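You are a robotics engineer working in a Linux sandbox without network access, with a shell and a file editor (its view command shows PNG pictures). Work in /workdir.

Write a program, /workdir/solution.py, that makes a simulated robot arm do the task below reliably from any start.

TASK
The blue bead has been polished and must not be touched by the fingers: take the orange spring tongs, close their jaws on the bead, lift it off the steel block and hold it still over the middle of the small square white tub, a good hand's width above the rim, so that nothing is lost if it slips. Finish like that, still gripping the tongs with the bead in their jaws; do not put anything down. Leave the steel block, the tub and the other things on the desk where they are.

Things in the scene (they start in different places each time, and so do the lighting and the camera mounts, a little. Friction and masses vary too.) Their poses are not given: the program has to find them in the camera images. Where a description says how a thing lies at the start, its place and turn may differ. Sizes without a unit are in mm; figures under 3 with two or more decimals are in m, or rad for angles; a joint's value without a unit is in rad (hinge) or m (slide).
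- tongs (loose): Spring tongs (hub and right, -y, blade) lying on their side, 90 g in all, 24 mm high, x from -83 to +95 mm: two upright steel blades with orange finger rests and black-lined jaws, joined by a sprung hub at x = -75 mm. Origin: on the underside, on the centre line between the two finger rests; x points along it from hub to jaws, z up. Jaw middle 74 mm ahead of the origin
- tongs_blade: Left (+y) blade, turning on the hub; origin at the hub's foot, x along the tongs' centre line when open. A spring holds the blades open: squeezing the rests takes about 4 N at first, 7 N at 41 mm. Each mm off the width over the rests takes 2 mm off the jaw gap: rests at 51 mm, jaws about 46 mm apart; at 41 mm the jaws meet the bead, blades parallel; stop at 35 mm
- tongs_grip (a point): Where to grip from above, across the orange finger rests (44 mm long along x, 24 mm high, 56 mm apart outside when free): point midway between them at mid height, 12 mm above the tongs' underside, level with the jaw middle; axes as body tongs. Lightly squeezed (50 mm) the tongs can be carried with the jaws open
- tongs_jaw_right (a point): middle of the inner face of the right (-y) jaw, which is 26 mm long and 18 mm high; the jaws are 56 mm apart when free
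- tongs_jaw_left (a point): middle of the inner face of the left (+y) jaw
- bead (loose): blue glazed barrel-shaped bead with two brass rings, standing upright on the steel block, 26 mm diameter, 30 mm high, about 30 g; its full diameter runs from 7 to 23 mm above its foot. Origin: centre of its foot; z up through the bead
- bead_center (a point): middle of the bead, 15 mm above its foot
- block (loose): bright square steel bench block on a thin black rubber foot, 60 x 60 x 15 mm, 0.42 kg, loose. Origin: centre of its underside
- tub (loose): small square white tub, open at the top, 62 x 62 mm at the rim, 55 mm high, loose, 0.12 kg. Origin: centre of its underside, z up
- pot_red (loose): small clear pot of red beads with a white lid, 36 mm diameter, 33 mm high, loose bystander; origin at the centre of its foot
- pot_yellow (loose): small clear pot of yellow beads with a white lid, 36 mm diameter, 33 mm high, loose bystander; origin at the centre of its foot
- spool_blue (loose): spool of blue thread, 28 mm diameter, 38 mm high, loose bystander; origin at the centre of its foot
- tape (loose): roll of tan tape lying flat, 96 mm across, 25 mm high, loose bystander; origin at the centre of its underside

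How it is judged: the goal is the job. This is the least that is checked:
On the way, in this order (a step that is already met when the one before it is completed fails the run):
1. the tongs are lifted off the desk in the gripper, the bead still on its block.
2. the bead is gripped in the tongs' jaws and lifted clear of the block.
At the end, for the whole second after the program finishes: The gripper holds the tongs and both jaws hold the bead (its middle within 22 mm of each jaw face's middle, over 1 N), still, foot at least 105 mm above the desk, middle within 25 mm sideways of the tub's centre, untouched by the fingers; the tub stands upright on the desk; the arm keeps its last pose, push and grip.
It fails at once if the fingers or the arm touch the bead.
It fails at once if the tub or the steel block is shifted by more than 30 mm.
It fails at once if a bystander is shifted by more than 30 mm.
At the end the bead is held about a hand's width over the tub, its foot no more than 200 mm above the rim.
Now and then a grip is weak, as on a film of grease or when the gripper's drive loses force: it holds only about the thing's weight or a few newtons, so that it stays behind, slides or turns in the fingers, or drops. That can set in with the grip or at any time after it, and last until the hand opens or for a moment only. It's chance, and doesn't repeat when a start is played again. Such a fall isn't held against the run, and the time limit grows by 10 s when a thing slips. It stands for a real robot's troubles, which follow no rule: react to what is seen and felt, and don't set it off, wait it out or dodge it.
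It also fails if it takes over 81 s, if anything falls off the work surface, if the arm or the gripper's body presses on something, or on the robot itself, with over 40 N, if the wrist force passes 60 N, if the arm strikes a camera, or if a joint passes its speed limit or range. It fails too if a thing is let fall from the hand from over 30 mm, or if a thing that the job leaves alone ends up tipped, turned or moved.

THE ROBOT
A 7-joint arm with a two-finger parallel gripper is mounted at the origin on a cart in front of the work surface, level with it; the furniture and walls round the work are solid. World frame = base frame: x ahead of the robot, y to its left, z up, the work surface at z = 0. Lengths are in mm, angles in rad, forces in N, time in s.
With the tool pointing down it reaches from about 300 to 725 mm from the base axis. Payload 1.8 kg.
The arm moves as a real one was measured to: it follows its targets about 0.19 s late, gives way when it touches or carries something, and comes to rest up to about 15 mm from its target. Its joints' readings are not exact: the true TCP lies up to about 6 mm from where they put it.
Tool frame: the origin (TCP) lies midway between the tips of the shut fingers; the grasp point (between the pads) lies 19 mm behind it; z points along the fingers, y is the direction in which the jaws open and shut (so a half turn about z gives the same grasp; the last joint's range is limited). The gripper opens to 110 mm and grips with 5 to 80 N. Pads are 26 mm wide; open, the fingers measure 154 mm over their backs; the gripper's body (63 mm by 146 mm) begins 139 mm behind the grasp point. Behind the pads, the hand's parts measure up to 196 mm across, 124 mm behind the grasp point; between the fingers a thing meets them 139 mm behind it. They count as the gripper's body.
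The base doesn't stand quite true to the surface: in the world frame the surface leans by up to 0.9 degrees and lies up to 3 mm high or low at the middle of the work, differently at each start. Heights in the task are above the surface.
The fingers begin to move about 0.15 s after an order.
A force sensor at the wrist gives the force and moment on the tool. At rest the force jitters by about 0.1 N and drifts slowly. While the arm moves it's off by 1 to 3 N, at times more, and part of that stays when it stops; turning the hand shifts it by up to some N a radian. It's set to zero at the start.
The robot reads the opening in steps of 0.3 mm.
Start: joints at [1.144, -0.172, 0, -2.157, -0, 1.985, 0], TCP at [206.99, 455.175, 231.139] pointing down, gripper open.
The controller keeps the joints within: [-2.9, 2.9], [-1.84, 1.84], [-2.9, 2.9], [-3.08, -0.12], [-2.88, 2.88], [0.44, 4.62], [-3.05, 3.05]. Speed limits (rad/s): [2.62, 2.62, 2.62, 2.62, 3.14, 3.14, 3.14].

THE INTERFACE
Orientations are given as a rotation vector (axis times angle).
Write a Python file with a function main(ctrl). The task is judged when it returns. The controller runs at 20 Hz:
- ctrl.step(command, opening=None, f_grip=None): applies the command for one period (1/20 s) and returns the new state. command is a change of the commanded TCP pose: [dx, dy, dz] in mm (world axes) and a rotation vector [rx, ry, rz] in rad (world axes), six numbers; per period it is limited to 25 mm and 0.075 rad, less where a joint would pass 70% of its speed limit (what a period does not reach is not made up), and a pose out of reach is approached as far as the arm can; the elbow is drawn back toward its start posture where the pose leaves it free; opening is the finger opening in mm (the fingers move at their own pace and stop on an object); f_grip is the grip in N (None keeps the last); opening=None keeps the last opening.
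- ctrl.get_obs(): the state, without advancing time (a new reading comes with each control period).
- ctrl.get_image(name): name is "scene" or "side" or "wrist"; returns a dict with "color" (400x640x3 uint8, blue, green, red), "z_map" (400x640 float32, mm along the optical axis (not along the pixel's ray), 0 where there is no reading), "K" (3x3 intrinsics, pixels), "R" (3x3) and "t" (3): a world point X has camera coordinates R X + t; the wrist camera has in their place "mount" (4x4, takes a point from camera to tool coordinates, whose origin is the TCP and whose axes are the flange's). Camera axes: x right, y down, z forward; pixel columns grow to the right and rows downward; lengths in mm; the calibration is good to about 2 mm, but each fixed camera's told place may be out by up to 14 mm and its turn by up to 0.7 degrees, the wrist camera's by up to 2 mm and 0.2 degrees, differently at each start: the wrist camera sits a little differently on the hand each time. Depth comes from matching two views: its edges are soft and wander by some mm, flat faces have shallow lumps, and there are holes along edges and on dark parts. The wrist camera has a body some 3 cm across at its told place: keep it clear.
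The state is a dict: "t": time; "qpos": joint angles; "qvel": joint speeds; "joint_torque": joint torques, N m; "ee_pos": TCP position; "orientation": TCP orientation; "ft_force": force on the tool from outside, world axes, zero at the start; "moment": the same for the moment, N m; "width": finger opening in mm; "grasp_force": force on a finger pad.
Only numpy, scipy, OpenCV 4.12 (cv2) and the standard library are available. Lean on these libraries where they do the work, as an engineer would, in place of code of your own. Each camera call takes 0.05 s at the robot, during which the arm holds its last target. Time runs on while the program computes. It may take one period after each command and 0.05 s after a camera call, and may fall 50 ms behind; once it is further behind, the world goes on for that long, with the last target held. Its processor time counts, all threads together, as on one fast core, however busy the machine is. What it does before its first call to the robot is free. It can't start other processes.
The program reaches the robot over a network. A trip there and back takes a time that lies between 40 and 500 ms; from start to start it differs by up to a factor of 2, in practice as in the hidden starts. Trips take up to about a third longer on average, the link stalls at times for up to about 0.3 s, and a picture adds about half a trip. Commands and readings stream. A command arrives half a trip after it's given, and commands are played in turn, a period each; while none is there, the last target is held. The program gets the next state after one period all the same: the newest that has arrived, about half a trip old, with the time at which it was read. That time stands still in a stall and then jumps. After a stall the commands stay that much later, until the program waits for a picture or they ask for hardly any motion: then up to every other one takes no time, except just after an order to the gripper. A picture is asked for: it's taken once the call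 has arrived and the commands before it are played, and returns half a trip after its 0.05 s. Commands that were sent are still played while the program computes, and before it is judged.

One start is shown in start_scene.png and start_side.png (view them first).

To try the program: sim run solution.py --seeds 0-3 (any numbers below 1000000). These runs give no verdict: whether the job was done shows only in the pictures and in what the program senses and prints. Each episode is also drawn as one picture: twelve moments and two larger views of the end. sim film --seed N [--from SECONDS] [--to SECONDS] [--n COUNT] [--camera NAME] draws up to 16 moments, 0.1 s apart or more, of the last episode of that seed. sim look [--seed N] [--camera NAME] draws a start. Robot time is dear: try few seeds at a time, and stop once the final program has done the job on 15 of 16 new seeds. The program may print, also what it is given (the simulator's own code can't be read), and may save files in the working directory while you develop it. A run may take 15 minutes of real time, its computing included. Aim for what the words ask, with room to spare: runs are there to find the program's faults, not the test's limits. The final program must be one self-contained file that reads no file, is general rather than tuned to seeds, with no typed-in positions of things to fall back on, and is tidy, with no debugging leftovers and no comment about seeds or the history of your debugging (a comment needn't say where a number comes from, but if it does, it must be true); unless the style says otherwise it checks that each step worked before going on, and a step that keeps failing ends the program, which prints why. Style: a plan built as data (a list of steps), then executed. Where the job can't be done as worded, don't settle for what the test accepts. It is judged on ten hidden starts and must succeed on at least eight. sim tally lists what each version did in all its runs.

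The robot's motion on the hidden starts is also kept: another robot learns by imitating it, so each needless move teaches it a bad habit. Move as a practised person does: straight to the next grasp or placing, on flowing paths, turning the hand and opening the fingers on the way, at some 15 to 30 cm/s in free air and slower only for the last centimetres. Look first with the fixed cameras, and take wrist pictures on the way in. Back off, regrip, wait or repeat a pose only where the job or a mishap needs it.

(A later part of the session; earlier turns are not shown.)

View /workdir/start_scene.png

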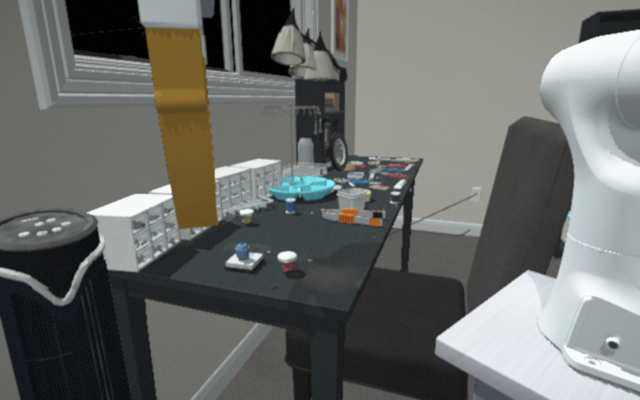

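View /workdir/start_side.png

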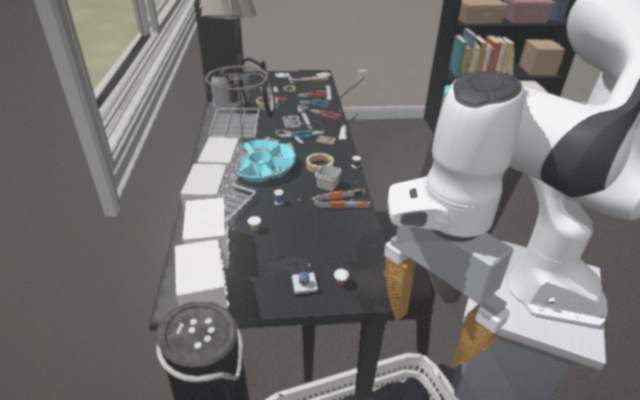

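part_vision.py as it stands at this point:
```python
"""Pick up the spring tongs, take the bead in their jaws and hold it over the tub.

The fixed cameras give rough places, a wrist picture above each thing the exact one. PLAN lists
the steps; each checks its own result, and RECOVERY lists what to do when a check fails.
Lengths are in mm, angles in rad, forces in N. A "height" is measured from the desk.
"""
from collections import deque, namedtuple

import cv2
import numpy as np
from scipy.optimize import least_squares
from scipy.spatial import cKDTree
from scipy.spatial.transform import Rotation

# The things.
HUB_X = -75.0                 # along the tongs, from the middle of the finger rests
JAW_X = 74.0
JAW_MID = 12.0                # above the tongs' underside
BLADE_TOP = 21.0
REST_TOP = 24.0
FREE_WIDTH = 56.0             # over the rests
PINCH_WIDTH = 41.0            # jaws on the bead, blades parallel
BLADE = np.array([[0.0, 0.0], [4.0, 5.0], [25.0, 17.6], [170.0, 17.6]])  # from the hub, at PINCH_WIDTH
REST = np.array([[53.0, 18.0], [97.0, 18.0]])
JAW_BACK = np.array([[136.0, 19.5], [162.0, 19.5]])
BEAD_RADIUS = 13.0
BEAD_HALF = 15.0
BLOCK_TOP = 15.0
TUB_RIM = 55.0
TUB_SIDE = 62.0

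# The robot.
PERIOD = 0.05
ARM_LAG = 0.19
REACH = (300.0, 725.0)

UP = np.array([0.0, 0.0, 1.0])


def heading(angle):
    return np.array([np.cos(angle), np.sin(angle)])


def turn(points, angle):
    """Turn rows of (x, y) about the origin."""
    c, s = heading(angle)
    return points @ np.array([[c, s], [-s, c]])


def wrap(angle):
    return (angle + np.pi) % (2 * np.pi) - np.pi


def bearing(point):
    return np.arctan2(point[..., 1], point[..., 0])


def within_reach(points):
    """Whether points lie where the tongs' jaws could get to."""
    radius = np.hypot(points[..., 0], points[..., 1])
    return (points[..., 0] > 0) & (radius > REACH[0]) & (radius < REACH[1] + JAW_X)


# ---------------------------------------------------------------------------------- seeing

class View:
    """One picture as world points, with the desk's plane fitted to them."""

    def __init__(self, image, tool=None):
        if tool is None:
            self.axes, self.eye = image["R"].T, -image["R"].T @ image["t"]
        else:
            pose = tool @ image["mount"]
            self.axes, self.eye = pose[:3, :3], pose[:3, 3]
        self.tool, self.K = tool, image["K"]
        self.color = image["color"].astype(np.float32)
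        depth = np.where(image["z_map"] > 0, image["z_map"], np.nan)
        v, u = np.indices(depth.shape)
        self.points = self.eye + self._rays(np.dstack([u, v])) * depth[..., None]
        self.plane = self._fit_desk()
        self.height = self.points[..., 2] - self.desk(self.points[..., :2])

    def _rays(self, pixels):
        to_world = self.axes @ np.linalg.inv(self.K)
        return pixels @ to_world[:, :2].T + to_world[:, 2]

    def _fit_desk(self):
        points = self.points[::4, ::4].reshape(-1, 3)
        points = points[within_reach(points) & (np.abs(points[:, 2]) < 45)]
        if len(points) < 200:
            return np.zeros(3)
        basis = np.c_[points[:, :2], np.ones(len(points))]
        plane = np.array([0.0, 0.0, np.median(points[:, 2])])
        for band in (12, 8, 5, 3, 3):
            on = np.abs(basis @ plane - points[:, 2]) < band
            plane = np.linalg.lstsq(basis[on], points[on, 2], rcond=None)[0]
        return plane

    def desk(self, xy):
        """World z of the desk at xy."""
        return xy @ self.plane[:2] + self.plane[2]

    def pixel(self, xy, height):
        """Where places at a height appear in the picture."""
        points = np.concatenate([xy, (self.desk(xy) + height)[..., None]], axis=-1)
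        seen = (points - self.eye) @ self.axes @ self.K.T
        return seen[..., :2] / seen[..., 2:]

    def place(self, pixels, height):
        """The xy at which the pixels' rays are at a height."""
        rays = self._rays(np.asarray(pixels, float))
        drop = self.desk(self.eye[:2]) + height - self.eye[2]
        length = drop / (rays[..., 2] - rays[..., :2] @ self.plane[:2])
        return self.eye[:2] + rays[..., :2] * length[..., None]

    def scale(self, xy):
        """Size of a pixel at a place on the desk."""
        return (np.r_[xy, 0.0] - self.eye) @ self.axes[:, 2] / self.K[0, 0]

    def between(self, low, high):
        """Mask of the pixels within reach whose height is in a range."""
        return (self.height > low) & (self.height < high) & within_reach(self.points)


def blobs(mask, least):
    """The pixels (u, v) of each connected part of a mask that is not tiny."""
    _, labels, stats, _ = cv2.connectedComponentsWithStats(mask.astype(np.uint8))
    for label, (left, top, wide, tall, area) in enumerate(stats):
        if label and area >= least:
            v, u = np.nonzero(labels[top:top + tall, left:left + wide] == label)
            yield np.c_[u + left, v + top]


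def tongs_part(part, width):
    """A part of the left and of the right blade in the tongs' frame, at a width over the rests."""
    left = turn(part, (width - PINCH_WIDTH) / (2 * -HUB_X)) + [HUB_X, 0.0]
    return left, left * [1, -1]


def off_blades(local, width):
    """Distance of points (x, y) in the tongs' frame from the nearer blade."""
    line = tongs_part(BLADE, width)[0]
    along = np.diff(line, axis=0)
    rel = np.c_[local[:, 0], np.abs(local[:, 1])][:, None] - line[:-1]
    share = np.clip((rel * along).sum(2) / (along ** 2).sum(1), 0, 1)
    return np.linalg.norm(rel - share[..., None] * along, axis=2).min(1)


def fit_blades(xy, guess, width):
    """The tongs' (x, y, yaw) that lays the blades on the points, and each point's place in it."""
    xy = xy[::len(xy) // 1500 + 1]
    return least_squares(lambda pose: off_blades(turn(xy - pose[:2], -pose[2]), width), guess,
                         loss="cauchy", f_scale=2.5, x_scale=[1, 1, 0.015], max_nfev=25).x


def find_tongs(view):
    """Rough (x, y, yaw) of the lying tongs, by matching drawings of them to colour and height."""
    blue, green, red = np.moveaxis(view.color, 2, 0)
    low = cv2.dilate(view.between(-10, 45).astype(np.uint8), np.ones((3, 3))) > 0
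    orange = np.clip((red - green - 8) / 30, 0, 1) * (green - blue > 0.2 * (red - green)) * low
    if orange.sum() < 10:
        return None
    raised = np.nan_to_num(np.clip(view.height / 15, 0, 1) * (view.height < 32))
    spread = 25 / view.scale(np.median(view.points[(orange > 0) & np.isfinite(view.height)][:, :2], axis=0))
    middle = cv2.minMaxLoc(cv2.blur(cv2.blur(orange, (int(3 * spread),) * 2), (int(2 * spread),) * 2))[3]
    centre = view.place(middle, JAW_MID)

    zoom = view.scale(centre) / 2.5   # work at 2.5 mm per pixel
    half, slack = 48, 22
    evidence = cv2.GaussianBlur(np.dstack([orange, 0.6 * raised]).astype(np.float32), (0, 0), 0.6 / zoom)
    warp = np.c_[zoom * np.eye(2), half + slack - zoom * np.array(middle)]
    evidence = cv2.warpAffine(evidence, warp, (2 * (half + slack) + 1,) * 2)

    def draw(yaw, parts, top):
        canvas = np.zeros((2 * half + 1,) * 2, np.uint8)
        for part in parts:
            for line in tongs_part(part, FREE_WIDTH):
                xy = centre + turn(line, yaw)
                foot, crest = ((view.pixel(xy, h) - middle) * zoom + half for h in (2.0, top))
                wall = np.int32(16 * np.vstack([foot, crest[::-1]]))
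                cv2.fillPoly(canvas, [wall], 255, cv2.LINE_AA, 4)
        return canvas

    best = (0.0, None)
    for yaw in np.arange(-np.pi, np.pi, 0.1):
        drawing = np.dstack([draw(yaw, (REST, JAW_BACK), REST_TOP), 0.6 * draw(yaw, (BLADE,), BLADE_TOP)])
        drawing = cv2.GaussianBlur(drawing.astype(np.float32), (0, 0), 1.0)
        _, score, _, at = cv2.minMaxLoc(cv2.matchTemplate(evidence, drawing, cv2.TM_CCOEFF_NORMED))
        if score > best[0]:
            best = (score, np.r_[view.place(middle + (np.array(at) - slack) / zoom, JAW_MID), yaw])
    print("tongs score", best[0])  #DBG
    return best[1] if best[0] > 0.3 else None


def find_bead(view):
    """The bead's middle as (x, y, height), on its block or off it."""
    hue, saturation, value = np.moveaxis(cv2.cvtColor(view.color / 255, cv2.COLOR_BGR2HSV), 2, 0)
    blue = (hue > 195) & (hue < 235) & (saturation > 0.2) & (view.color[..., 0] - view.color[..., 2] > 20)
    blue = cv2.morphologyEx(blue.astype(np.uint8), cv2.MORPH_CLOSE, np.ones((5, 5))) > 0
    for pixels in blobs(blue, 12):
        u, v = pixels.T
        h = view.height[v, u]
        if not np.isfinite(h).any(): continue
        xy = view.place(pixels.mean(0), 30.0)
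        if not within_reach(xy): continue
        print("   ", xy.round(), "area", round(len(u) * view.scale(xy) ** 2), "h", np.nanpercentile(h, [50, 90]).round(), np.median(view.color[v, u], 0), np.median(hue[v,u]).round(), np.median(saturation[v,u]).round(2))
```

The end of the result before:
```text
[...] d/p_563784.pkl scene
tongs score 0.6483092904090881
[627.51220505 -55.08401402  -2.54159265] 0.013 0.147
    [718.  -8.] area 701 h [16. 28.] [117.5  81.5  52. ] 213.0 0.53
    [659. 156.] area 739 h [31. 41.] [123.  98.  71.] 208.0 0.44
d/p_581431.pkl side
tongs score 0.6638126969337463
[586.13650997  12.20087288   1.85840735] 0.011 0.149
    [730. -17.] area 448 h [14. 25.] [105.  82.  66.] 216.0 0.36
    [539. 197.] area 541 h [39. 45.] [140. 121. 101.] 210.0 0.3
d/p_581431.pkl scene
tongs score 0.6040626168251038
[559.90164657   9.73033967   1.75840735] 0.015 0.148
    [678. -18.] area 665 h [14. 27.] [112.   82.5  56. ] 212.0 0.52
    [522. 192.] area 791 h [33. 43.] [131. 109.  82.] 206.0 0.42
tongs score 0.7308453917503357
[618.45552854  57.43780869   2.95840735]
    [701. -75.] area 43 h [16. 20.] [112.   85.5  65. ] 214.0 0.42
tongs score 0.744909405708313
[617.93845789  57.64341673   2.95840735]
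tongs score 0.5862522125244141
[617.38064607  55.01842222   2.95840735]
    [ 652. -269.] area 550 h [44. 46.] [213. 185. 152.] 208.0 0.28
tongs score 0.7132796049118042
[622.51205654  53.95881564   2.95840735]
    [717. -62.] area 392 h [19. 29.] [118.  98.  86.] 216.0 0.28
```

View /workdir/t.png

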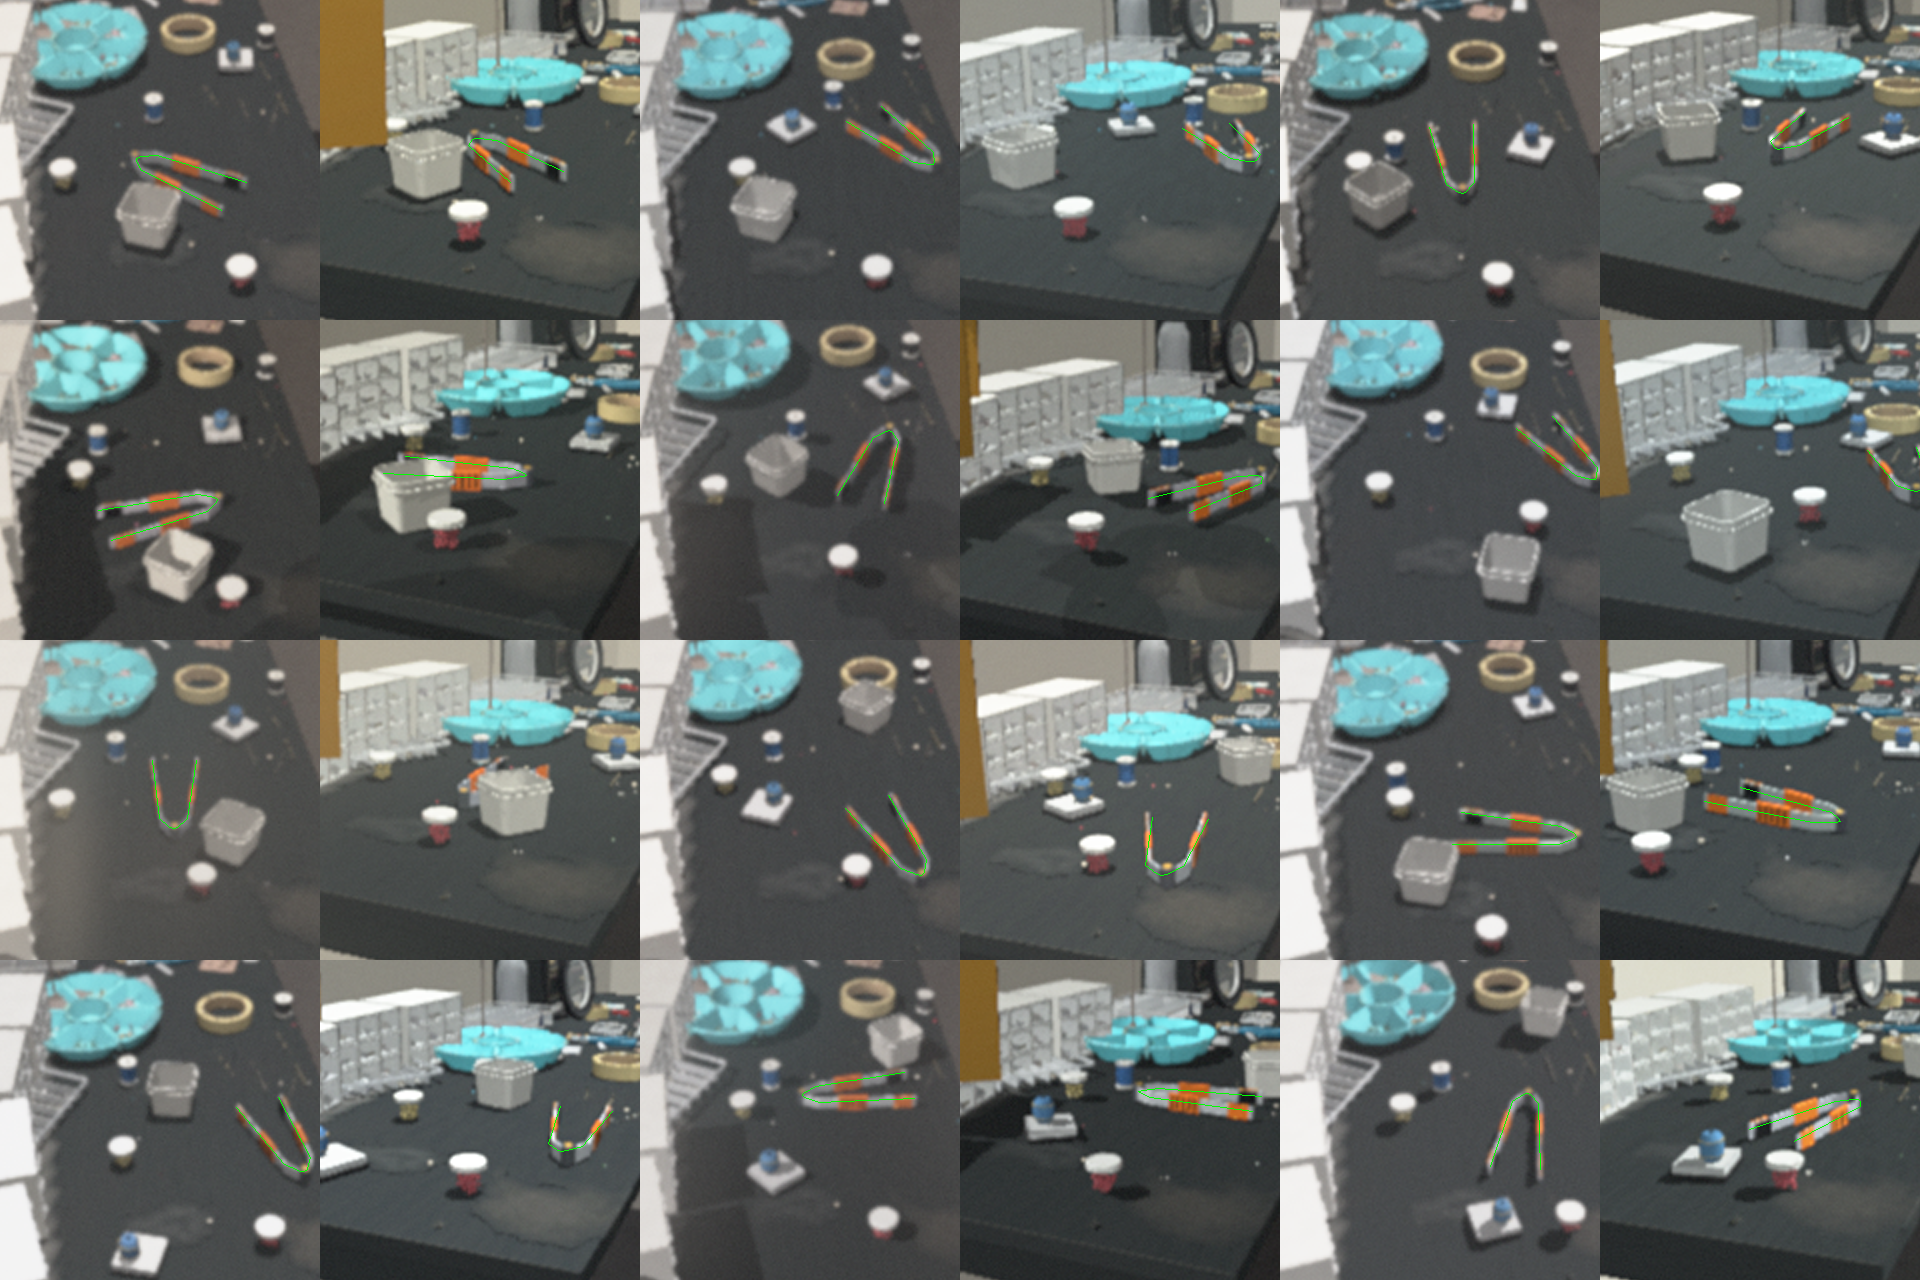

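```bash
cd /workdir; python3 - <<'E'
s=open('part_vision.py').read()
s=s[:s.index('def find_bead(view):')]
s=s.replace('''UP = np.array([0.0, 0.0, 1.0])
''','''WRIST_RANGE = 2.6             # of the last joint, with a margin
FINGER_BACK = 22.0            # thickness of a finger near its tip
HAND_RADIUS, HAND_LOW = 110.0, 125.0   # the hand's body: its extent, and its start above the TCP

# How the job is done.
OPEN, CARRY, SQUEEZE = 74.0, 51.0, 35.0   # finger openings
GRIP_FORCE = 22.0
TIP_GAP = 5.0                 # finger tips above the desk when gripping the tongs
HOVER = 88.0                  # TCP height for travelling and for wrist pictures
SEARCH_HEIGHT = 220.0
HOLD_FOOT = TUB_RIM + 100.0   # height of the bead's foot at the end
SPEED, TURN_SPEED = 280.0, 1.15
BUMP = 10.0                   # force that ends a descent
''')
s=s.replace('''REACH = (300.0, 725.0)

''','''REACH = (300.0, 725.0)
''')
s=s.replace('def find_tongs(view):','def find_tongs(view, yaws=np.arange(-np.pi, np.pi, 0.1)):').replace('for yaw in np.arange(-np.pi, np.pi, 0.1):','for yaw in yaws:').replace('''    print("tongs score", best[0])  #DBG\n''','')
s=s.replace(''', and each point's place in it."""''','''."""''')
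s+='''def measure_tongs(view, rough):
    """Exact (x, y, yaw) of the lying tongs in a wrist picture, or None if they do not fit there."""
    xy = view.points[view.between(14, 32)][:, :2]
    xy = xy[off_blades(turn(xy - rough[:2], -rough[2]), FREE_WIDTH) < 12]
    if len(xy) < 200:
        return None
    pose = fit_blades(xy, rough, FREE_WIDTH)
    local = turn(xy - pose[:2], -pose[2])
    on = off_blades(local, FREE_WIDTH) < 4
    both_blades = min((on & (local[:, 1] > 10)).sum(), (on & (local[:, 1] < -10)).sum()) > 50
    return pose if both_blades and on.mean() > 0.6 else None


def measure_held_tongs(view, facing, width):
    """The jaws' middle in the tool frame, the tongs' slope and how far their grip point has slid.

    facing is +1 if the jaws point along the tool's x axis, else -1. None if they are not there.
    """
    points = view.points[::2, ::2].reshape(-1, 3)
    x, y, z = ((points - view.tool[:3, 3]) @ view.tool[:3, :3]).T
    near = (np.abs(x) > 26) & (np.abs(x) < 115) & (np.abs(y) < 36) & (z > -45) & (z < 15)
    xy, level = np.c_[facing * x[near], y[near]], -z[near]
    if len(xy) < 100:
        return None
    pose = fit_blades(xy, np.zeros(3), width)
    local = turn(xy - pose[:2], -pose[2])
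    on = (off_blades(local, width) < 3) & (local[:, 0] > HUB_X + 10)
    slices = [on & (np.abs(local[:, 0] - middle) < 5) for middle in np.arange(-60, 91, 10)]
    ridge = np.array([(local[part, 0].mean(), np.percentile(level[part], 85))
                      for part in slices if part.sum() >= 8])
    if len(ridge) < 5:
        return None
    slope, top = theilslopes(ridge[:, 1], ridge[:, 0], method="joint")[:2]
    jaw = pose[:2] + JAW_X * heading(pose[2])
    jaw_level = top + slope * JAW_X - (BLADE_TOP - JAW_MID)
    slid = np.hypot(pose[0], top - (BLADE_TOP - TIP_GAP))
    print("held", pose.round(2), round(slope, 3), round(top, 1), len(ridge))  #DBG
    return np.array([facing * jaw[0], jaw[1], -jaw_level]), slope, slid


def find_blue(view):
    """Middles (x, y, height) of the blue things of about the bead's size."""
    hue, saturation, _ = np.moveaxis(cv2.cvtColor(view.color / 255, cv2.COLOR_BGR2HSV), 2, 0)
    blue = (hue > 195) & (hue < 235) & (saturation > 0.17) & (view.color[..., 0] - view.color[..., 2] > 20)
    blue = cv2.morphologyEx(blue.astype(np.uint8), cv2.MORPH_CLOSE, np.ones((5, 5)))
    found = []
    for pixels in blobs(blue, 12):
        heights = view.height[pixels[:, 1], pixels[:, 0]]
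        outline = cv2.moments(cv2.convexHull(pixels.astype(np.float32)))
        if np.isfinite(heights).sum() < 6 or outline["m00"] < 6:
            continue
        height = max(np.nanpercentile(heights, 90) - BEAD_HALF, BEAD_RADIUS)
        xy = view.place(np.array([outline["m10"], outline["m01"]]) / outline["m00"], height)
        area = len(pixels) * view.scale(xy, height) ** 2
        if within_reach(xy) and 150 < area < 1300:
            found.append(np.r_[xy, height])
    return found


def fit_rim(xy, guess):
    """Centre of the tub's square rim among points, and the share of the rim they cover."""
    def local(pose):
        return turn(xy - pose[:2], -pose[2])

    def off_rim(pose):
        return np.linalg.norm(local(pose), 10, axis=1) - (TUB_SIDE / 2 - 1.5)

    xy = xy[::len(xy) // 500 + 1]
    fits = [least_squares(off_rim, np.r_[guess, yaw], loss="cauchy", f_scale=3.0, x_scale=[1, 1, 0.03],
                          max_nfev=15) for yaw in (0.0, np.pi / 4)]
    pose = min(fits, key=lambda fit: fit.cost).x
    sectors = np.histogram(bearing(local(pose)[np.abs(off_rim(pose)) < 5]), 16, (-np.pi, np.pi))[0]
    return pose[:2], (sectors >= 2).mean()


def find_tub(view):
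    """Rough xy of the tub: the compact, free-standing patch at the height of its rim."""
    rim = view.points[view.between(TUB_RIM - 13, TUB_RIM + 15)][:, :2]
    if len(rim) < 40:
        return None
    own, tall = cKDTree(rim), cKDTree(view.points[view.between(TUB_RIM - 13, 200)][:, :2])
    tries = rim[::len(rim) // 300 + 1]
    inside = own.query_ball_point(tries, 70, return_length=True)
    score = 2 * inside - tall.query_ball_point(tries, 100, return_length=True)
    patch = rim[own.query_ball_point(tries[score.argmax()], 85)]
    centre, covered = fit_rim(patch, np.percentile(patch, [5, 95], axis=0).mean(0))
    return centre if covered > 0.5 else None


def measure_tub(view, rough):
    """Exact xy of the tub in a wrist picture, or None if too little of its rim shows."""
    rim = view.points[view.between(TUB_RIM - 6, TUB_RIM + 5)][:, :2]
    rim = rim[np.linalg.norm(rim - rough, axis=1) < 65]
    if len(rim) < 150:
        return None
    centre, covered = fit_rim(rim, rough)
    print("tub", centre.round(1), covered, (centre - rough).round(1))  #DBG
    return centre if covered > 0.6 else None


# ---------------------------------------------------------------------------------- moving

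class Mishap(Exception):
    """A step did not work. kind picks the entry of RECOVERY."""

    def __init__(self, kind, reason):
        super().__init__(reason)
        self.kind = kind


def pointing_down(yaw):
    return Rotation.from_euler("xz", [np.pi, yaw])


def progress(time, duration, ramp):
    """Share of a move done at a time: it speeds up smoothly, cruises and slows down smoothly."""
    def covered(t):
        t = max(t, 0.0)
        return t - ramp / 2 if t > ramp else t / 2 - ramp / (2 * np.pi) * np.sin(np.pi * t / ramp)

    ramp = min(ramp, duration / 2)
    return (covered(time) - covered(time - duration + ramp)) / (duration - ramp)


class Arm:
    """Moves the downward-pointing hand, and trims away the error with which the arm comes to rest."""

    def __init__(self, ctrl):
        self.ctrl = ctrl
        self.state = ctrl.get_obs()
        self.goal = np.r_[self.state["ee_pos"], bearing(self.tool[:3, 0])]   # x, y, z, yaw
        self.trim = np.zeros(6)
        self.sent = (self.goal[:3].copy(), pointing_down(self.goal[3]))
        self.history = deque([(self.goal.copy(), self.sent)] * 40, maxlen=40)
        self.trips = [0.2]
        self.opening = self.state["width"]
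        self.watch = None   # called with every new state; may raise Mishap

    @property
    def tool(self):
        pose = np.eye(4)
        pose[:3, :3] = Rotation.from_rotvec(self.state["orientation"]).as_matrix()
        pose[:3, 3] = self.state["ee_pos"]
        return pose

    @property
    def delay(self):
        """Time from giving a command to reading its effect."""
        return ARM_LAG + min(np.median(self.trips), 0.7)

    def miss(self, point):
        """How far a point of the tool frame is from where the goal puts it."""
        wanted = self.goal[:3] + pointing_down(self.goal[3]).apply(point)
        return self.tool[:3, :3] @ point + self.tool[:3, 3] - wanted

    def tick(self):
        """One control period toward the goal."""
        position = self.goal[:3] + self.trim[:3]
        rotation = Rotation.from_rotvec(self.trim[3:]) * pointing_down(self.goal[3])
        command = np.r_[position - self.sent[0], (rotation * self.sent[1].inv()).as_rotvec()]
        self.sent = (position, rotation)
        self.history.append((self.goal.copy(), self.sent))
        before, self.state = self.state, self.ctrl.step(command, self.opening, GRIP_FORCE)
        self.fresh = self.state["t"] > before["t"]
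        if self.fresh and self.watch:
            self.watch(self.state)

    def _lack(self, sent):
        """By how much the arm falls short of a pose that was sent."""
        turned = sent[1] * Rotation.from_rotvec(self.state["orientation"]).inv()
        return np.clip(np.r_[sent[0] - self.state["ee_pos"], turned.as_rotvec()],
                       [-18] * 3 + [-0.05] * 3, [18] * 3 + [0.05] * 3)

    def servo(self):
        """One period, with the trim adapting along the axes on which the goal was at rest."""
        back = round(self.delay / PERIOD)
        if self.fresh:
            moved = np.ptp([self.history[-k][0] for k in range(back - 2, back + 5)], axis=0)
            quiet = np.repeat([np.hypot(*moved[:2]) < 6, moved[2] < 3, moved[3] < 0.03], [2, 1, 3])
            self.trim += 0.2 * quiet * (self._lack(self.history[-back][1]) - self.trim)
        self.tick()

    def wait(self, duration):
        for _ in range(round(duration / PERIOD)):
            self.tick()

    def picture(self, name):
        before = self.ctrl.get_obs()["t"]
        image = self.ctrl.get_image(name)
        self.state = self.ctrl.get_obs()
        if before > 0:
            self.trips.append((self.state["t"] - before - PERIOD) / 1.5)
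        self.history.extend([self.history[-1]] * 40)
        return View(image, self.tool if name == "wrist" else None)

    def look(self):
        """A wrist picture at the end of a move, once the arm has caught up."""
        self.wait(ARM_LAG)
        return self.picture("wrist")

    def travel(self, target, rise_first=0.0):
        """One flowing move to (x, y, z, yaw); it sets off sideways after rising by rise_first."""
        start, way = self.goal.copy(), target - self.goal
        ramp = 0.45
        across = ramp + max(np.linalg.norm(way[:3] if rise_first <= 0 else way[:2]) / SPEED,
                            abs(way[3]) / TURN_SPEED, 0.15)
        upward = ramp + max(abs(way[2]) / (0.75 * SPEED), 0.3) if rise_first > 0 else across
        time = set_off = 0.0
        while time < max(upward, set_off + across):
            time += PERIOD
            risen = progress(min(time, upward), upward, ramp) * way[2]
            if rise_first > 0 and risen < min(rise_first, 0.9 * way[2]):
                set_off = time
            self.goal = start + progress(min(time - set_off, across), across, ramp) * way
            self.goal[2] = start[2] + risen
            self.tick()

    def descend(self, target, point, gate):
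        """Come down to (x, y, z, yaw), going below z = gate only once a tool point is lined up."""
        start, way = self.goal.copy(), target - self.goal
        trim, new_trim = self.trim.copy(), self._lack(self.sent)
        across = 0.3 + max(np.hypot(*way[:2]) / 120, abs(way[3]) / 0.8)
        push = self.state["ft_force"][2]
        time = speed = 0.0
        lined_up, arrived = False, None
        while True:
            time += PERIOD
            share = progress(min(time, across), across, across)
            self.goal[[0, 1, 3]] = (start + share * way)[[0, 1, 3]]
            if time < across + PERIOD:
                self.trim = trim + share * (new_trim - trim)
            miss = self.miss(point)
            lined_up = lined_up or time > across and np.hypot(*miss[:2]) < (3.5 if time < 2 else 6)
            left = max(self.goal[2] - (target[2] if lined_up else max(gate, target[2])), 0.0)
            limit = 70 if self.goal[2] < target[2] + 25 else 140
            speed = min(speed + 400 * PERIOD, max(limit, speed - 400 * PERIOD), np.sqrt(500 * left))
            self.goal[2] -= min(speed * PERIOD, left)
            if arrived is None and lined_up and left == 0:
                arrived = time
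            if arrived and (abs(miss[2]) < 2.5 or time > arrived + 1.5 and abs(miss[2]) < 5):
                return
            if self.state["ft_force"][2] - push > BUMP:
                raise Mishap("blocked", "met something on the way down")
            if time > 6:
                raise Mishap("blocked", "the arm does not settle on its target")
            self.servo()

    def set_fingers(self, opening, duration):
        """Move the fingers gently, and return once their reading has come to rest."""
        for self.opening in np.linspace(self.state["width"], opening, round(duration / PERIOD) + 1)[1:]:
            self.tick()
        ordered, widths = self.state["t"], deque(maxlen=3)
        while self.state["t"] < ordered + self.delay + 1.0:
            self.tick()
            if self.fresh:
                widths.append(self.state["width"])
            there = abs(self.state["width"] - opening) < 1.0
            stopped = self.state["t"] > ordered + self.delay - 0.1 and len(widths) == 3 and np.ptp(widths) < 0.4
            if there or stopped and self.state["grasp_force"] > 0.6 * GRIP_FORCE:
                return


# ---------------------------------------------------------------------------------- the job

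class GripWatch:
    """Raises a Mishap when the fingers' readings stay wrong for what they should be holding."""

    def __init__(self, with_bead):
        self.with_bead, self.bad = with_bead, 0

    def fault(self, state):
        width = state["width"]
        if state["grasp_force"] < 1.0 or width < SQUEEZE - 2:
            return Mishap("tongs lost", "the tongs are not in the fingers")
        if width > (PINCH_WIDTH + 6 if self.with_bead else CARRY + 2.5):
            return Mishap("loose grip", f"the fingers give way to the tongs' spring ({width:.1f} mm)")
        if self.with_bead and width < PINCH_WIDTH - 3:
            return Mishap("bead lost", f"the jaws are empty ({width:.1f} mm)")
        return None

    def check(self, state):
        fault = self.fault(state)
        if fault:
            raise fault

    def __call__(self, state):
        self.bad = self.bad + 1 if self.fault(state) else 0
        if self.bad >= 3:
            self.check(state)


class Job:
    """What is known of the scene, and the steps that PLAN and RECOVERY are made of."""

    def __init__(self, ctrl):
        self.arm = Arm(ctrl)
        self.home = self.arm.goal.copy()
        self.tongs = self.bead = self.tub = None   # (x, y, yaw), (x, y, height), (x, y)
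        self.decoys = []        # blue things that are not the bead
        self.clutter = None     # (x, y, height) of all that stands on the desk but the tongs
        self.registered = False
        self.view = None        # the latest wrist picture
        self.facing = 1
        self.jaw = None         # the jaws' middle in the tool frame
        self.pick_pose = None

    # -- planning

    def level(self, xy, height):
        """World z of a height above the desk."""
        return height + (self.view.desk(xy) if self.view else 0.0)

    def room(self, places, yaws, height):
        """Free distance round the tongs and the hand, for places of the grip point and the tongs' yaws."""
        blade = tongs_part(BLADE, CARRY)[0]
        x = np.linspace(blade[0, 0], blade[-1, 0], 12)
        half = np.vstack([np.c_[x, np.interp(x, *blade.T)], [[HUB_X - 8, 0]],
                          [[dx, CARRY / 2 + FINGER_BACK] for dx in (-13, 13)]])
        outline = np.vstack([half, half * [1, -1]])
        others = self.clutter[np.linalg.norm(self.clutter[:, :2] - self.bead[:2], axis=1) > 35]
        low = cKDTree(others[others[:, 2] > height - 4, :2])
        tall = cKDTree(others[others[:, 2] > height + HAND_LOW, :2])
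        outlines = np.array([place + turn(outline, yaw) for place, yaw in zip(places, yaws)])
        return np.minimum(low.query(outlines)[0].min(1), tall.query(places)[0] - HAND_RADIUS)

    def best_yaw(self, xy, height, facing, yaw_before):
        """The hand's yaw that puts the jaws at xy with room and little turning, and its cost."""
        yaws = yaw_before + np.radians(np.arange(-270, 271, 6))
        tongs_yaws = yaws + (facing < 0) * np.pi
        places = xy - JAW_X * heading(tongs_yaws).T
        radius = np.linalg.norm(places, axis=1)
        cost = (np.abs(yaws - yaw_before)
                + 6 * (np.maximum(28 - self.room(places, tongs_yaws, height), 0) / 20) ** 2
                + (np.maximum(radius - (REACH[1] - 40), 0) / 20) ** 2
                + (np.maximum(REACH[0] + 80 - radius, 0) / 20) ** 2
                + 100 * (np.abs(bearing(places) - yaws) > WRIST_RANGE))
        return yaws[cost.argmin()], cost.min()

    def jaw_height(self):
        """Height for the jaws' middle at the bead: a little high, to stay clear of what it stands on."""
        return max(self.bead[2] + 2.0, JAW_MID + 4.0)

    def best_grasp(self):
        """The hand's yaw on the tongs for which the whole job needs the least turning."""
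        options = []
        for half_turns in range(-3, 4):
            yaw, facing = self.tongs[2] + half_turns * np.pi, -1 if half_turns % 2 else 1
            if abs(bearing(self.tongs) - yaw) < WRIST_RANGE:
                at_bead, bead_cost = self.best_yaw(self.bead[:2], self.jaw_height() - JAW_MID, facing, yaw)
                tub_cost = self.best_yaw(self.tub, HOLD_FOOT, facing, at_bead)[1]
                options.append((abs(yaw - self.arm.goal[3]) + bead_cost + tub_cost, yaw))
        return min(options)[1]

    def hand_pose(self, point, xy, height, yaw):
        """The hand's (x, y, z, yaw) that puts a tool point at xy and a height."""
        return np.r_[np.r_[xy, self.level(xy, height)] - pointing_down(yaw).apply(point), yaw]

    def rise_needed(self):
        """How far to rise before moving sideways, to pass over all that stands on the desk."""
        return self.level(self.arm.goal[:2], TUB_RIM + 5) - self.arm.goal[2]

    # -- looking

    def look(self):
        self.view = self.arm.look()
        return self.view

    def pick_bead(self, view, radius):
        """The blue thing in a picture nearest to the bead's last known place."""
        def away(one, other):
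            return np.linalg.norm(one[:2] - other[:2])

        found = [thing for thing in find_blue(view) if away(thing, self.bead) < radius
                 and (thing[2] > BEAD_HALF + 7 or all(away(thing, decoy) > 35 for decoy in self.decoys))]
        return min(found, key=lambda thing: away(thing, self.bead), default=None)

    def update_tub(self):
        tub = measure_tub(self.view, self.tub)
        if tub is not None:
            self.tub = tub

    def survey(self):
        for name in ("side", "scene"):
            view = self.arm.picture(name)
            blue = sorted(find_blue(view), key=lambda thing: -thing[2])
            if self.tongs is None:
                self.tongs = find_tongs(view)
            if self.tub is None:
                self.tub = find_tub(view)
            if self.bead is None and blue and blue[0][2] > BEAD_HALF + 3:
                self.bead = np.r_[view.place(view.pixel(blue[0][:2], blue[0][2]), BLOCK_TOP + BEAD_HALF),
                                  BLOCK_TOP + BEAD_HALF]
                self.decoys = blue[1:]
            if self.clutter is None:
                standing = (view.height > 10) & (view.height < 350) & (view.points[..., 0] > REACH[0])
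                self.clutter = np.c_[view.points[standing][:, :2], view.height[standing]]
            missing = [name for name in ("tongs", "bead", "tub") if getattr(self, name) is None]
            if not missing:
                local = turn(self.clutter[:, :2] - self.tongs[:2], -self.tongs[2])
                self.clutter = self.clutter[(off_blades(local, FREE_WIDTH) > 22) | (self.clutter[:, 2] > 30)]
                return
        raise Mishap("unseen", "cannot see the " + " or the ".join(missing))

    def register(self, shift):
        """Correct what the fixed camera gave by its error, as found at the tongs."""
        self.tub = self.tub + shift
        for thing in (self.bead, self.clutter, *self.decoys):
            thing[..., :2] += shift
        self.registered = True

    # -- the steps of the plan

    def reach_tongs(self):
        arm = self.arm
        arm.opening = OPEN
        xy = self.tongs[:2]
        arm.travel(np.r_[xy, self.level(xy, HOVER), self.best_grasp()], self.rise_needed())
        view = self.look()
        rough = find_tongs(view, self.tongs[2] + np.add.outer([0, np.pi], np.arange(-0.3, 0.31, 0.1)).ravel())
        exact = None if rough is None else measure_tongs(view, rough)
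        if exact is None:
            raise Mishap("tongs lost", "the tongs are not under the hand")
        print("tongs", self.tongs.round(2), rough.round(2), exact.round(2))  #DBG
        if not self.registered:
            self.register(exact[:2] - xy)
        self.tongs = exact
        self.update_tub()

    def grip_tongs(self):
        arm, xy = self.arm, self.tongs[:2]
        yaw = arm.goal[3] + wrap(2 * (self.tongs[2] - arm.goal[3])) / 2
        self.facing = 1 if np.cos(yaw - self.tongs[2]) > 0 else -1
        self.pick_pose = np.r_[xy, self.level(xy, TIP_GAP), yaw]
        arm.descend(self.pick_pose, np.zeros(3), self.level(xy, REST_TOP + 8))
        arm.set_fingers(CARRY, 0.3)
        self.jaw = np.array([self.facing * JAW_X, 0.0, TIP_GAP - JAW_MID])
        arm.watch = GripWatch(with_bead=False)
        arm.watch.check(arm.state)

    def reach_bead(self):
        arm = self.arm
        yaw = self.best_yaw(self.bead[:2], self.jaw_height() - JAW_MID, self.facing, arm.goal[3])[0]
        arm.travel(self.hand_pose(self.jaw, self.bead[:2], HOVER, yaw), self.rise_needed())
        view = self.look()
        held = measure_held_tongs(view, self.facing, arm.state["width"])
        if held is None or abs(held[1]) > 0.09 or held[2] > 10:
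            raise Mishap("loose grip", "the tongs have slid or turned in the fingers")
        self.jaw = held[0]
        bead = self.pick_bead(view, 45)
        if bead is None:
            raise Mishap("bead lost", "the bead is not under the jaws")
        print("bead", self.bead.round(1), bead.round(1), "jaw", self.jaw.round(1))  #DBG
        self.bead = bead
        self.update_tub()

    def pinch_bead(self):
        arm = self.arm
        target = self.hand_pose(self.jaw, self.bead[:2], self.jaw_height(), arm.goal[3])
        arm.descend(target, self.jaw, target[2] + BEAD_HALF + JAW_MID + 2)
        arm.watch = None
        arm.set_fingers(SQUEEZE, 0.45)
        arm.watch = GripWatch(with_bead=True)
        arm.watch.check(arm.state)

    def carry_bead(self):
        arm = self.arm
        yaw = self.best_yaw(self.tub, HOLD_FOOT, self.facing, arm.goal[3])[0]
        arm.travel(self.hand_pose(self.jaw, self.tub, HOLD_FOOT + BEAD_HALF, yaw), self.rise_needed() + 15)

    def hold_over_tub(self):
        arm = self.arm
        for _ in range(4):
            view = self.look()
            self.update_tub()
            jaw = view.tool[:3, :3] @ self.jaw + view.tool[:3, 3]
            held = [thing for thing in find_blue(view) if thing[2] > TUB_RIM + BEAD_HALF]
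            if not held:
                raise Mishap("loose grip", "the bead does not show in the jaws")
            bead = np.r_[held[0][:2], self.level(held[0][:2], held[0][2])]
            error = np.r_[self.tub - bead[:2], HOLD_FOOT + BEAD_HALF - held[0][2]]
            print("final", (bead - jaw).round(1), error.round(1))  #DBG
            if np.hypot(*error[:2]) < 10 and abs(error[2]) < 20:
                arm.wait(0.3)
                return
            arm.travel(arm.goal + np.r_[error, 0.0])
        raise Mishap("loose grip", "the bead does not stay over the tub")


Step = namedtuple("Step", "name action")

PLAN = [
    Step("survey the desk", Job.survey),
    Step("reach over the tongs", Job.reach_tongs),
    Step("grip the tongs", Job.grip_tongs),
    Step("bring the jaws over the bead", Job.reach_bead),
    Step("close the jaws on the bead", Job.pinch_bead),
    Step("carry the bead to the tub", Job.carry_bead),
    Step("hold it over the tub", Job.hold_over_tub),
]


def main(ctrl):
    job = Job(ctrl)
    for step in PLAN:
        try:
            step.action(job)
        except Mishap as mishap:
            print(step.name, mishap)
            return
        print(f"{job.arm.state['t']:5.1f} s  {step.name}: done")
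'''
s=s.replace('''    def scale(self, xy):
        """Size of a pixel at a place on the desk."""
        return (np.r_[xy, 0.0] - self.eye)''','''    def scale(self, xy, height=0.0):
        """Size of a pixel at a place."""
        return (np.r_[xy, height] - self.eye)''')
s=s.replace('from scipy.spatial.transform import Rotation\n','from scipy.spatial.transform import Rotation\nfrom scipy.stats import theilslopes\n')
s=s.replace("        self.opening = self.state[\"width\"]\n","        self.opening = self.state[\"width\"]\n        self.fresh = True   # whether the state is newer than the one before\n")
s=s.replace("        return height + (self.view.desk","        return height + (self.view.desk").replace("    def pixel(self, xy, height):","    def pixel(self, xy, height):").replace("(self.desk(xy) + height)[..., None]","np.asarray(self.desk(xy) + height)[..., None]")
open('solution.py','w').write(s)
E
cat > wrap.txt <<'E'

# ---- dev recorder
import pickle as _p, time as _t
_main = main
class _Rec:
    def __init__(s, c): s.c=c; s.log=[]; s.pics=[]; s.job=None
    def get_obs(s): return s.c.get_obs()
    def step(s, d, o=None, f=None):
        o, f = _fault(s, o, f)
        st=s.c.step(d,o,f); a=_A[0]
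        s.log.append((np.array(d),o,f,st,a.goal.copy(),a.trim.copy())); return st
    def get_image(s,n):
        i=s.c.get_image(n); s.pics.append((n,i,s.c.get_obs(),len(s.log))); return i
_A=[]
_init=Arm.__init__
def _i(s,c): _A.append(s); _init(s,c)
Arm.__init__=_i
def _fault(s,o,f): return o,f
#FAULT
def main(ctrl):
    r=_Rec(ctrl)
    try: _main(r)
    finally:
        f='d/r_%d_%d.pkl'%(int(r.pics[0][1]['t'][0]*1000),int(_t.time())%100000); _p.dump((r.log,r.pics),open(f,'wb')); print(f)
E
cat > t2.py <<'E'
import glob,pickle,time
from solution import *
np.set_printoptions(precision=1,suppress=True,linewidth=200)
class C:
    def __init__(s,o): s.o=o
    def get_obs(s): return dict(t=0,ee_pos=np.array([207.6,455.5,232]),orientation=np.array([-2.64114317, -1.69858974, 0]),width=110)
    def get_image(s,n): print(n,end=' ');return s.o[n]
ims=[]
for f in sorted(glob.glob('d/p_*')):
    o=pickle.load(open(f,'rb'));j=Job(C(o));t=time.process_time();j.survey();t1=time.process_time();y=j.best_grasp();t2=time.process_time()
    fa=1 if np.cos(y-j.tongs[2])>0 else -1
    yb,cb=j.best_yaw(j.bead[:2],20,fa,y);yt,ct=j.best_yaw(j.tub,155,fa,yb)
    ty=yb+(fa<0)*np.pi;pl=j.bead[:2]-74*heading(ty)
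    print(j.tongs,j.bead,j.tub,find_tub(View(o['scene'])),fa,np.array([y,yb,yt,cb,ct]),j.room(pl[None],[ty],20),round(t1-t,2),round(t2-t1,2))
    a=np.zeros((900,600,3),'u1');px=lambda q:np.int32(np.c_[950-q[...,0],q[...,1]+400])
    c=j.clutter[np.argsort(j.clutter[:,2])];col=cv2.applyColorMap(np.clip(c[:,2]*1.5,0,255).astype('u1')[:,None],cv2.COLORMAP_TURBO)[:,0]
    for q,k in zip(px(c),col): cv2.circle(a,q.tolist(),2,k.tolist(),-1)
    for l in tongs_part(BLADE,56): cv2.polylines(a,[px(j.tongs[:2]+turn(l,j.tongs[2]))],0,(0,128,255),2);cv2.polylines(a,[px(pl+turn(l,ty))],0,(255,255,255),2)
    cv2.circle(a,px(j.tub[None])[0].tolist(),31,(0,0,255),2);ims.append(cv2.resize(a,None,fx=.55,fy=.55,interpolation=cv2.INTER_AREA))
cv2.imwrite('t.png',np.vstack([np.hstack(ims[:6]),np.hstack(ims[6:12])]))
E
python3 t2.py
```

View /workdir/t.png

```text
side [612.7  46.7   3. ] [ 647.6 -278.3   30. ] [610.5 156.2] [615.9 168. ] -1 [-0.2  2.2  2.2  4.9  0. ] [15.1] 0.22 0.04
side [537.9 -76.7  -0.5] [709.5 -52.5  30. ] [652.9 156.3] [650.9 141.2] 1 [-0.5 -1.  -1.   3.3  0. ] [14.1] 0.21 0.04
side [625.8  -7.2  -1. ] [ 546.5 -102.6   30. ] [683.9 125.7] [695.5 133.6] -1 [ 2.1 -1.3 -1.6  7.7  0.3] [11.] 0.2 0.1
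side [614.8  74.9   0.8] [ 627.1 -148.5   30. ] [549.8 184.4] [538.8 188.5] 1 [0.8 0.8 0.8 0.  0. ] [90.4] 0.2 0.08
side [553.  -22.9   1.7] [ 611.8 -218.3   30. ] [680.7  58.1] [669.3  41. ] 1 [ 1.7 -1.2 -1.2  2.8  0. ] [28.4] 0.2 0.07
side [504.3 -67.3  -0.6] [ 661.6 -138.4   30. ] [484.6 216. ] [489.1 212.7] 1 [-0.6 -0.4 -1.2  3.6  0.8] [12.9] 0.19 0.03
side [646.1  38.3  -1.1] [ 640.6 -188.6   30. ] [531.6  98. ] [523.9  89.8] -1 [2.  2.1 2.1 2.6 0. ] [15.] 0.2 0.07
side [502.5  97.4  -0.7] [698.8  81.3  30. ] [ 657.8 -177.9] [ 647.5 -190.5] -1 [2.4 2.2 2.2 0.2 0. ] [28.2] 0.19 0.07
side [545.3  50.8   0.3] [ 646.3 -271.4   30. ] [626.9 186.9] [620.1 188.5] 1 [ 0.3 -1.1 -1.1  1.4  0. ] [26.7] 0.2 0.04
side [501.6  -5.2  -0.8] [612.6 271.   30. ] [689.1 -41.5] [681.2 -53.1] 1 [-0.8  0.1  0.1  8.6  0. ] [5.4] 0.19 0.08
side [649.1 -51.6  -2.5] [676.2 159.9  30. ] [ 630.4 -189.2] [ 609.9 -189.4] -1 [ 0.6  2.   2.  10.5  0. ] [3.3] 0.21 0.07
side [586.1  12.2   1.9] [538.8 197.   30. ] [ 655.5 -259.4] [ 627.7 -260.8] 1 [1.9 1.8 0.9 9.7 0.9] [2.7] 0.19 0.06
```

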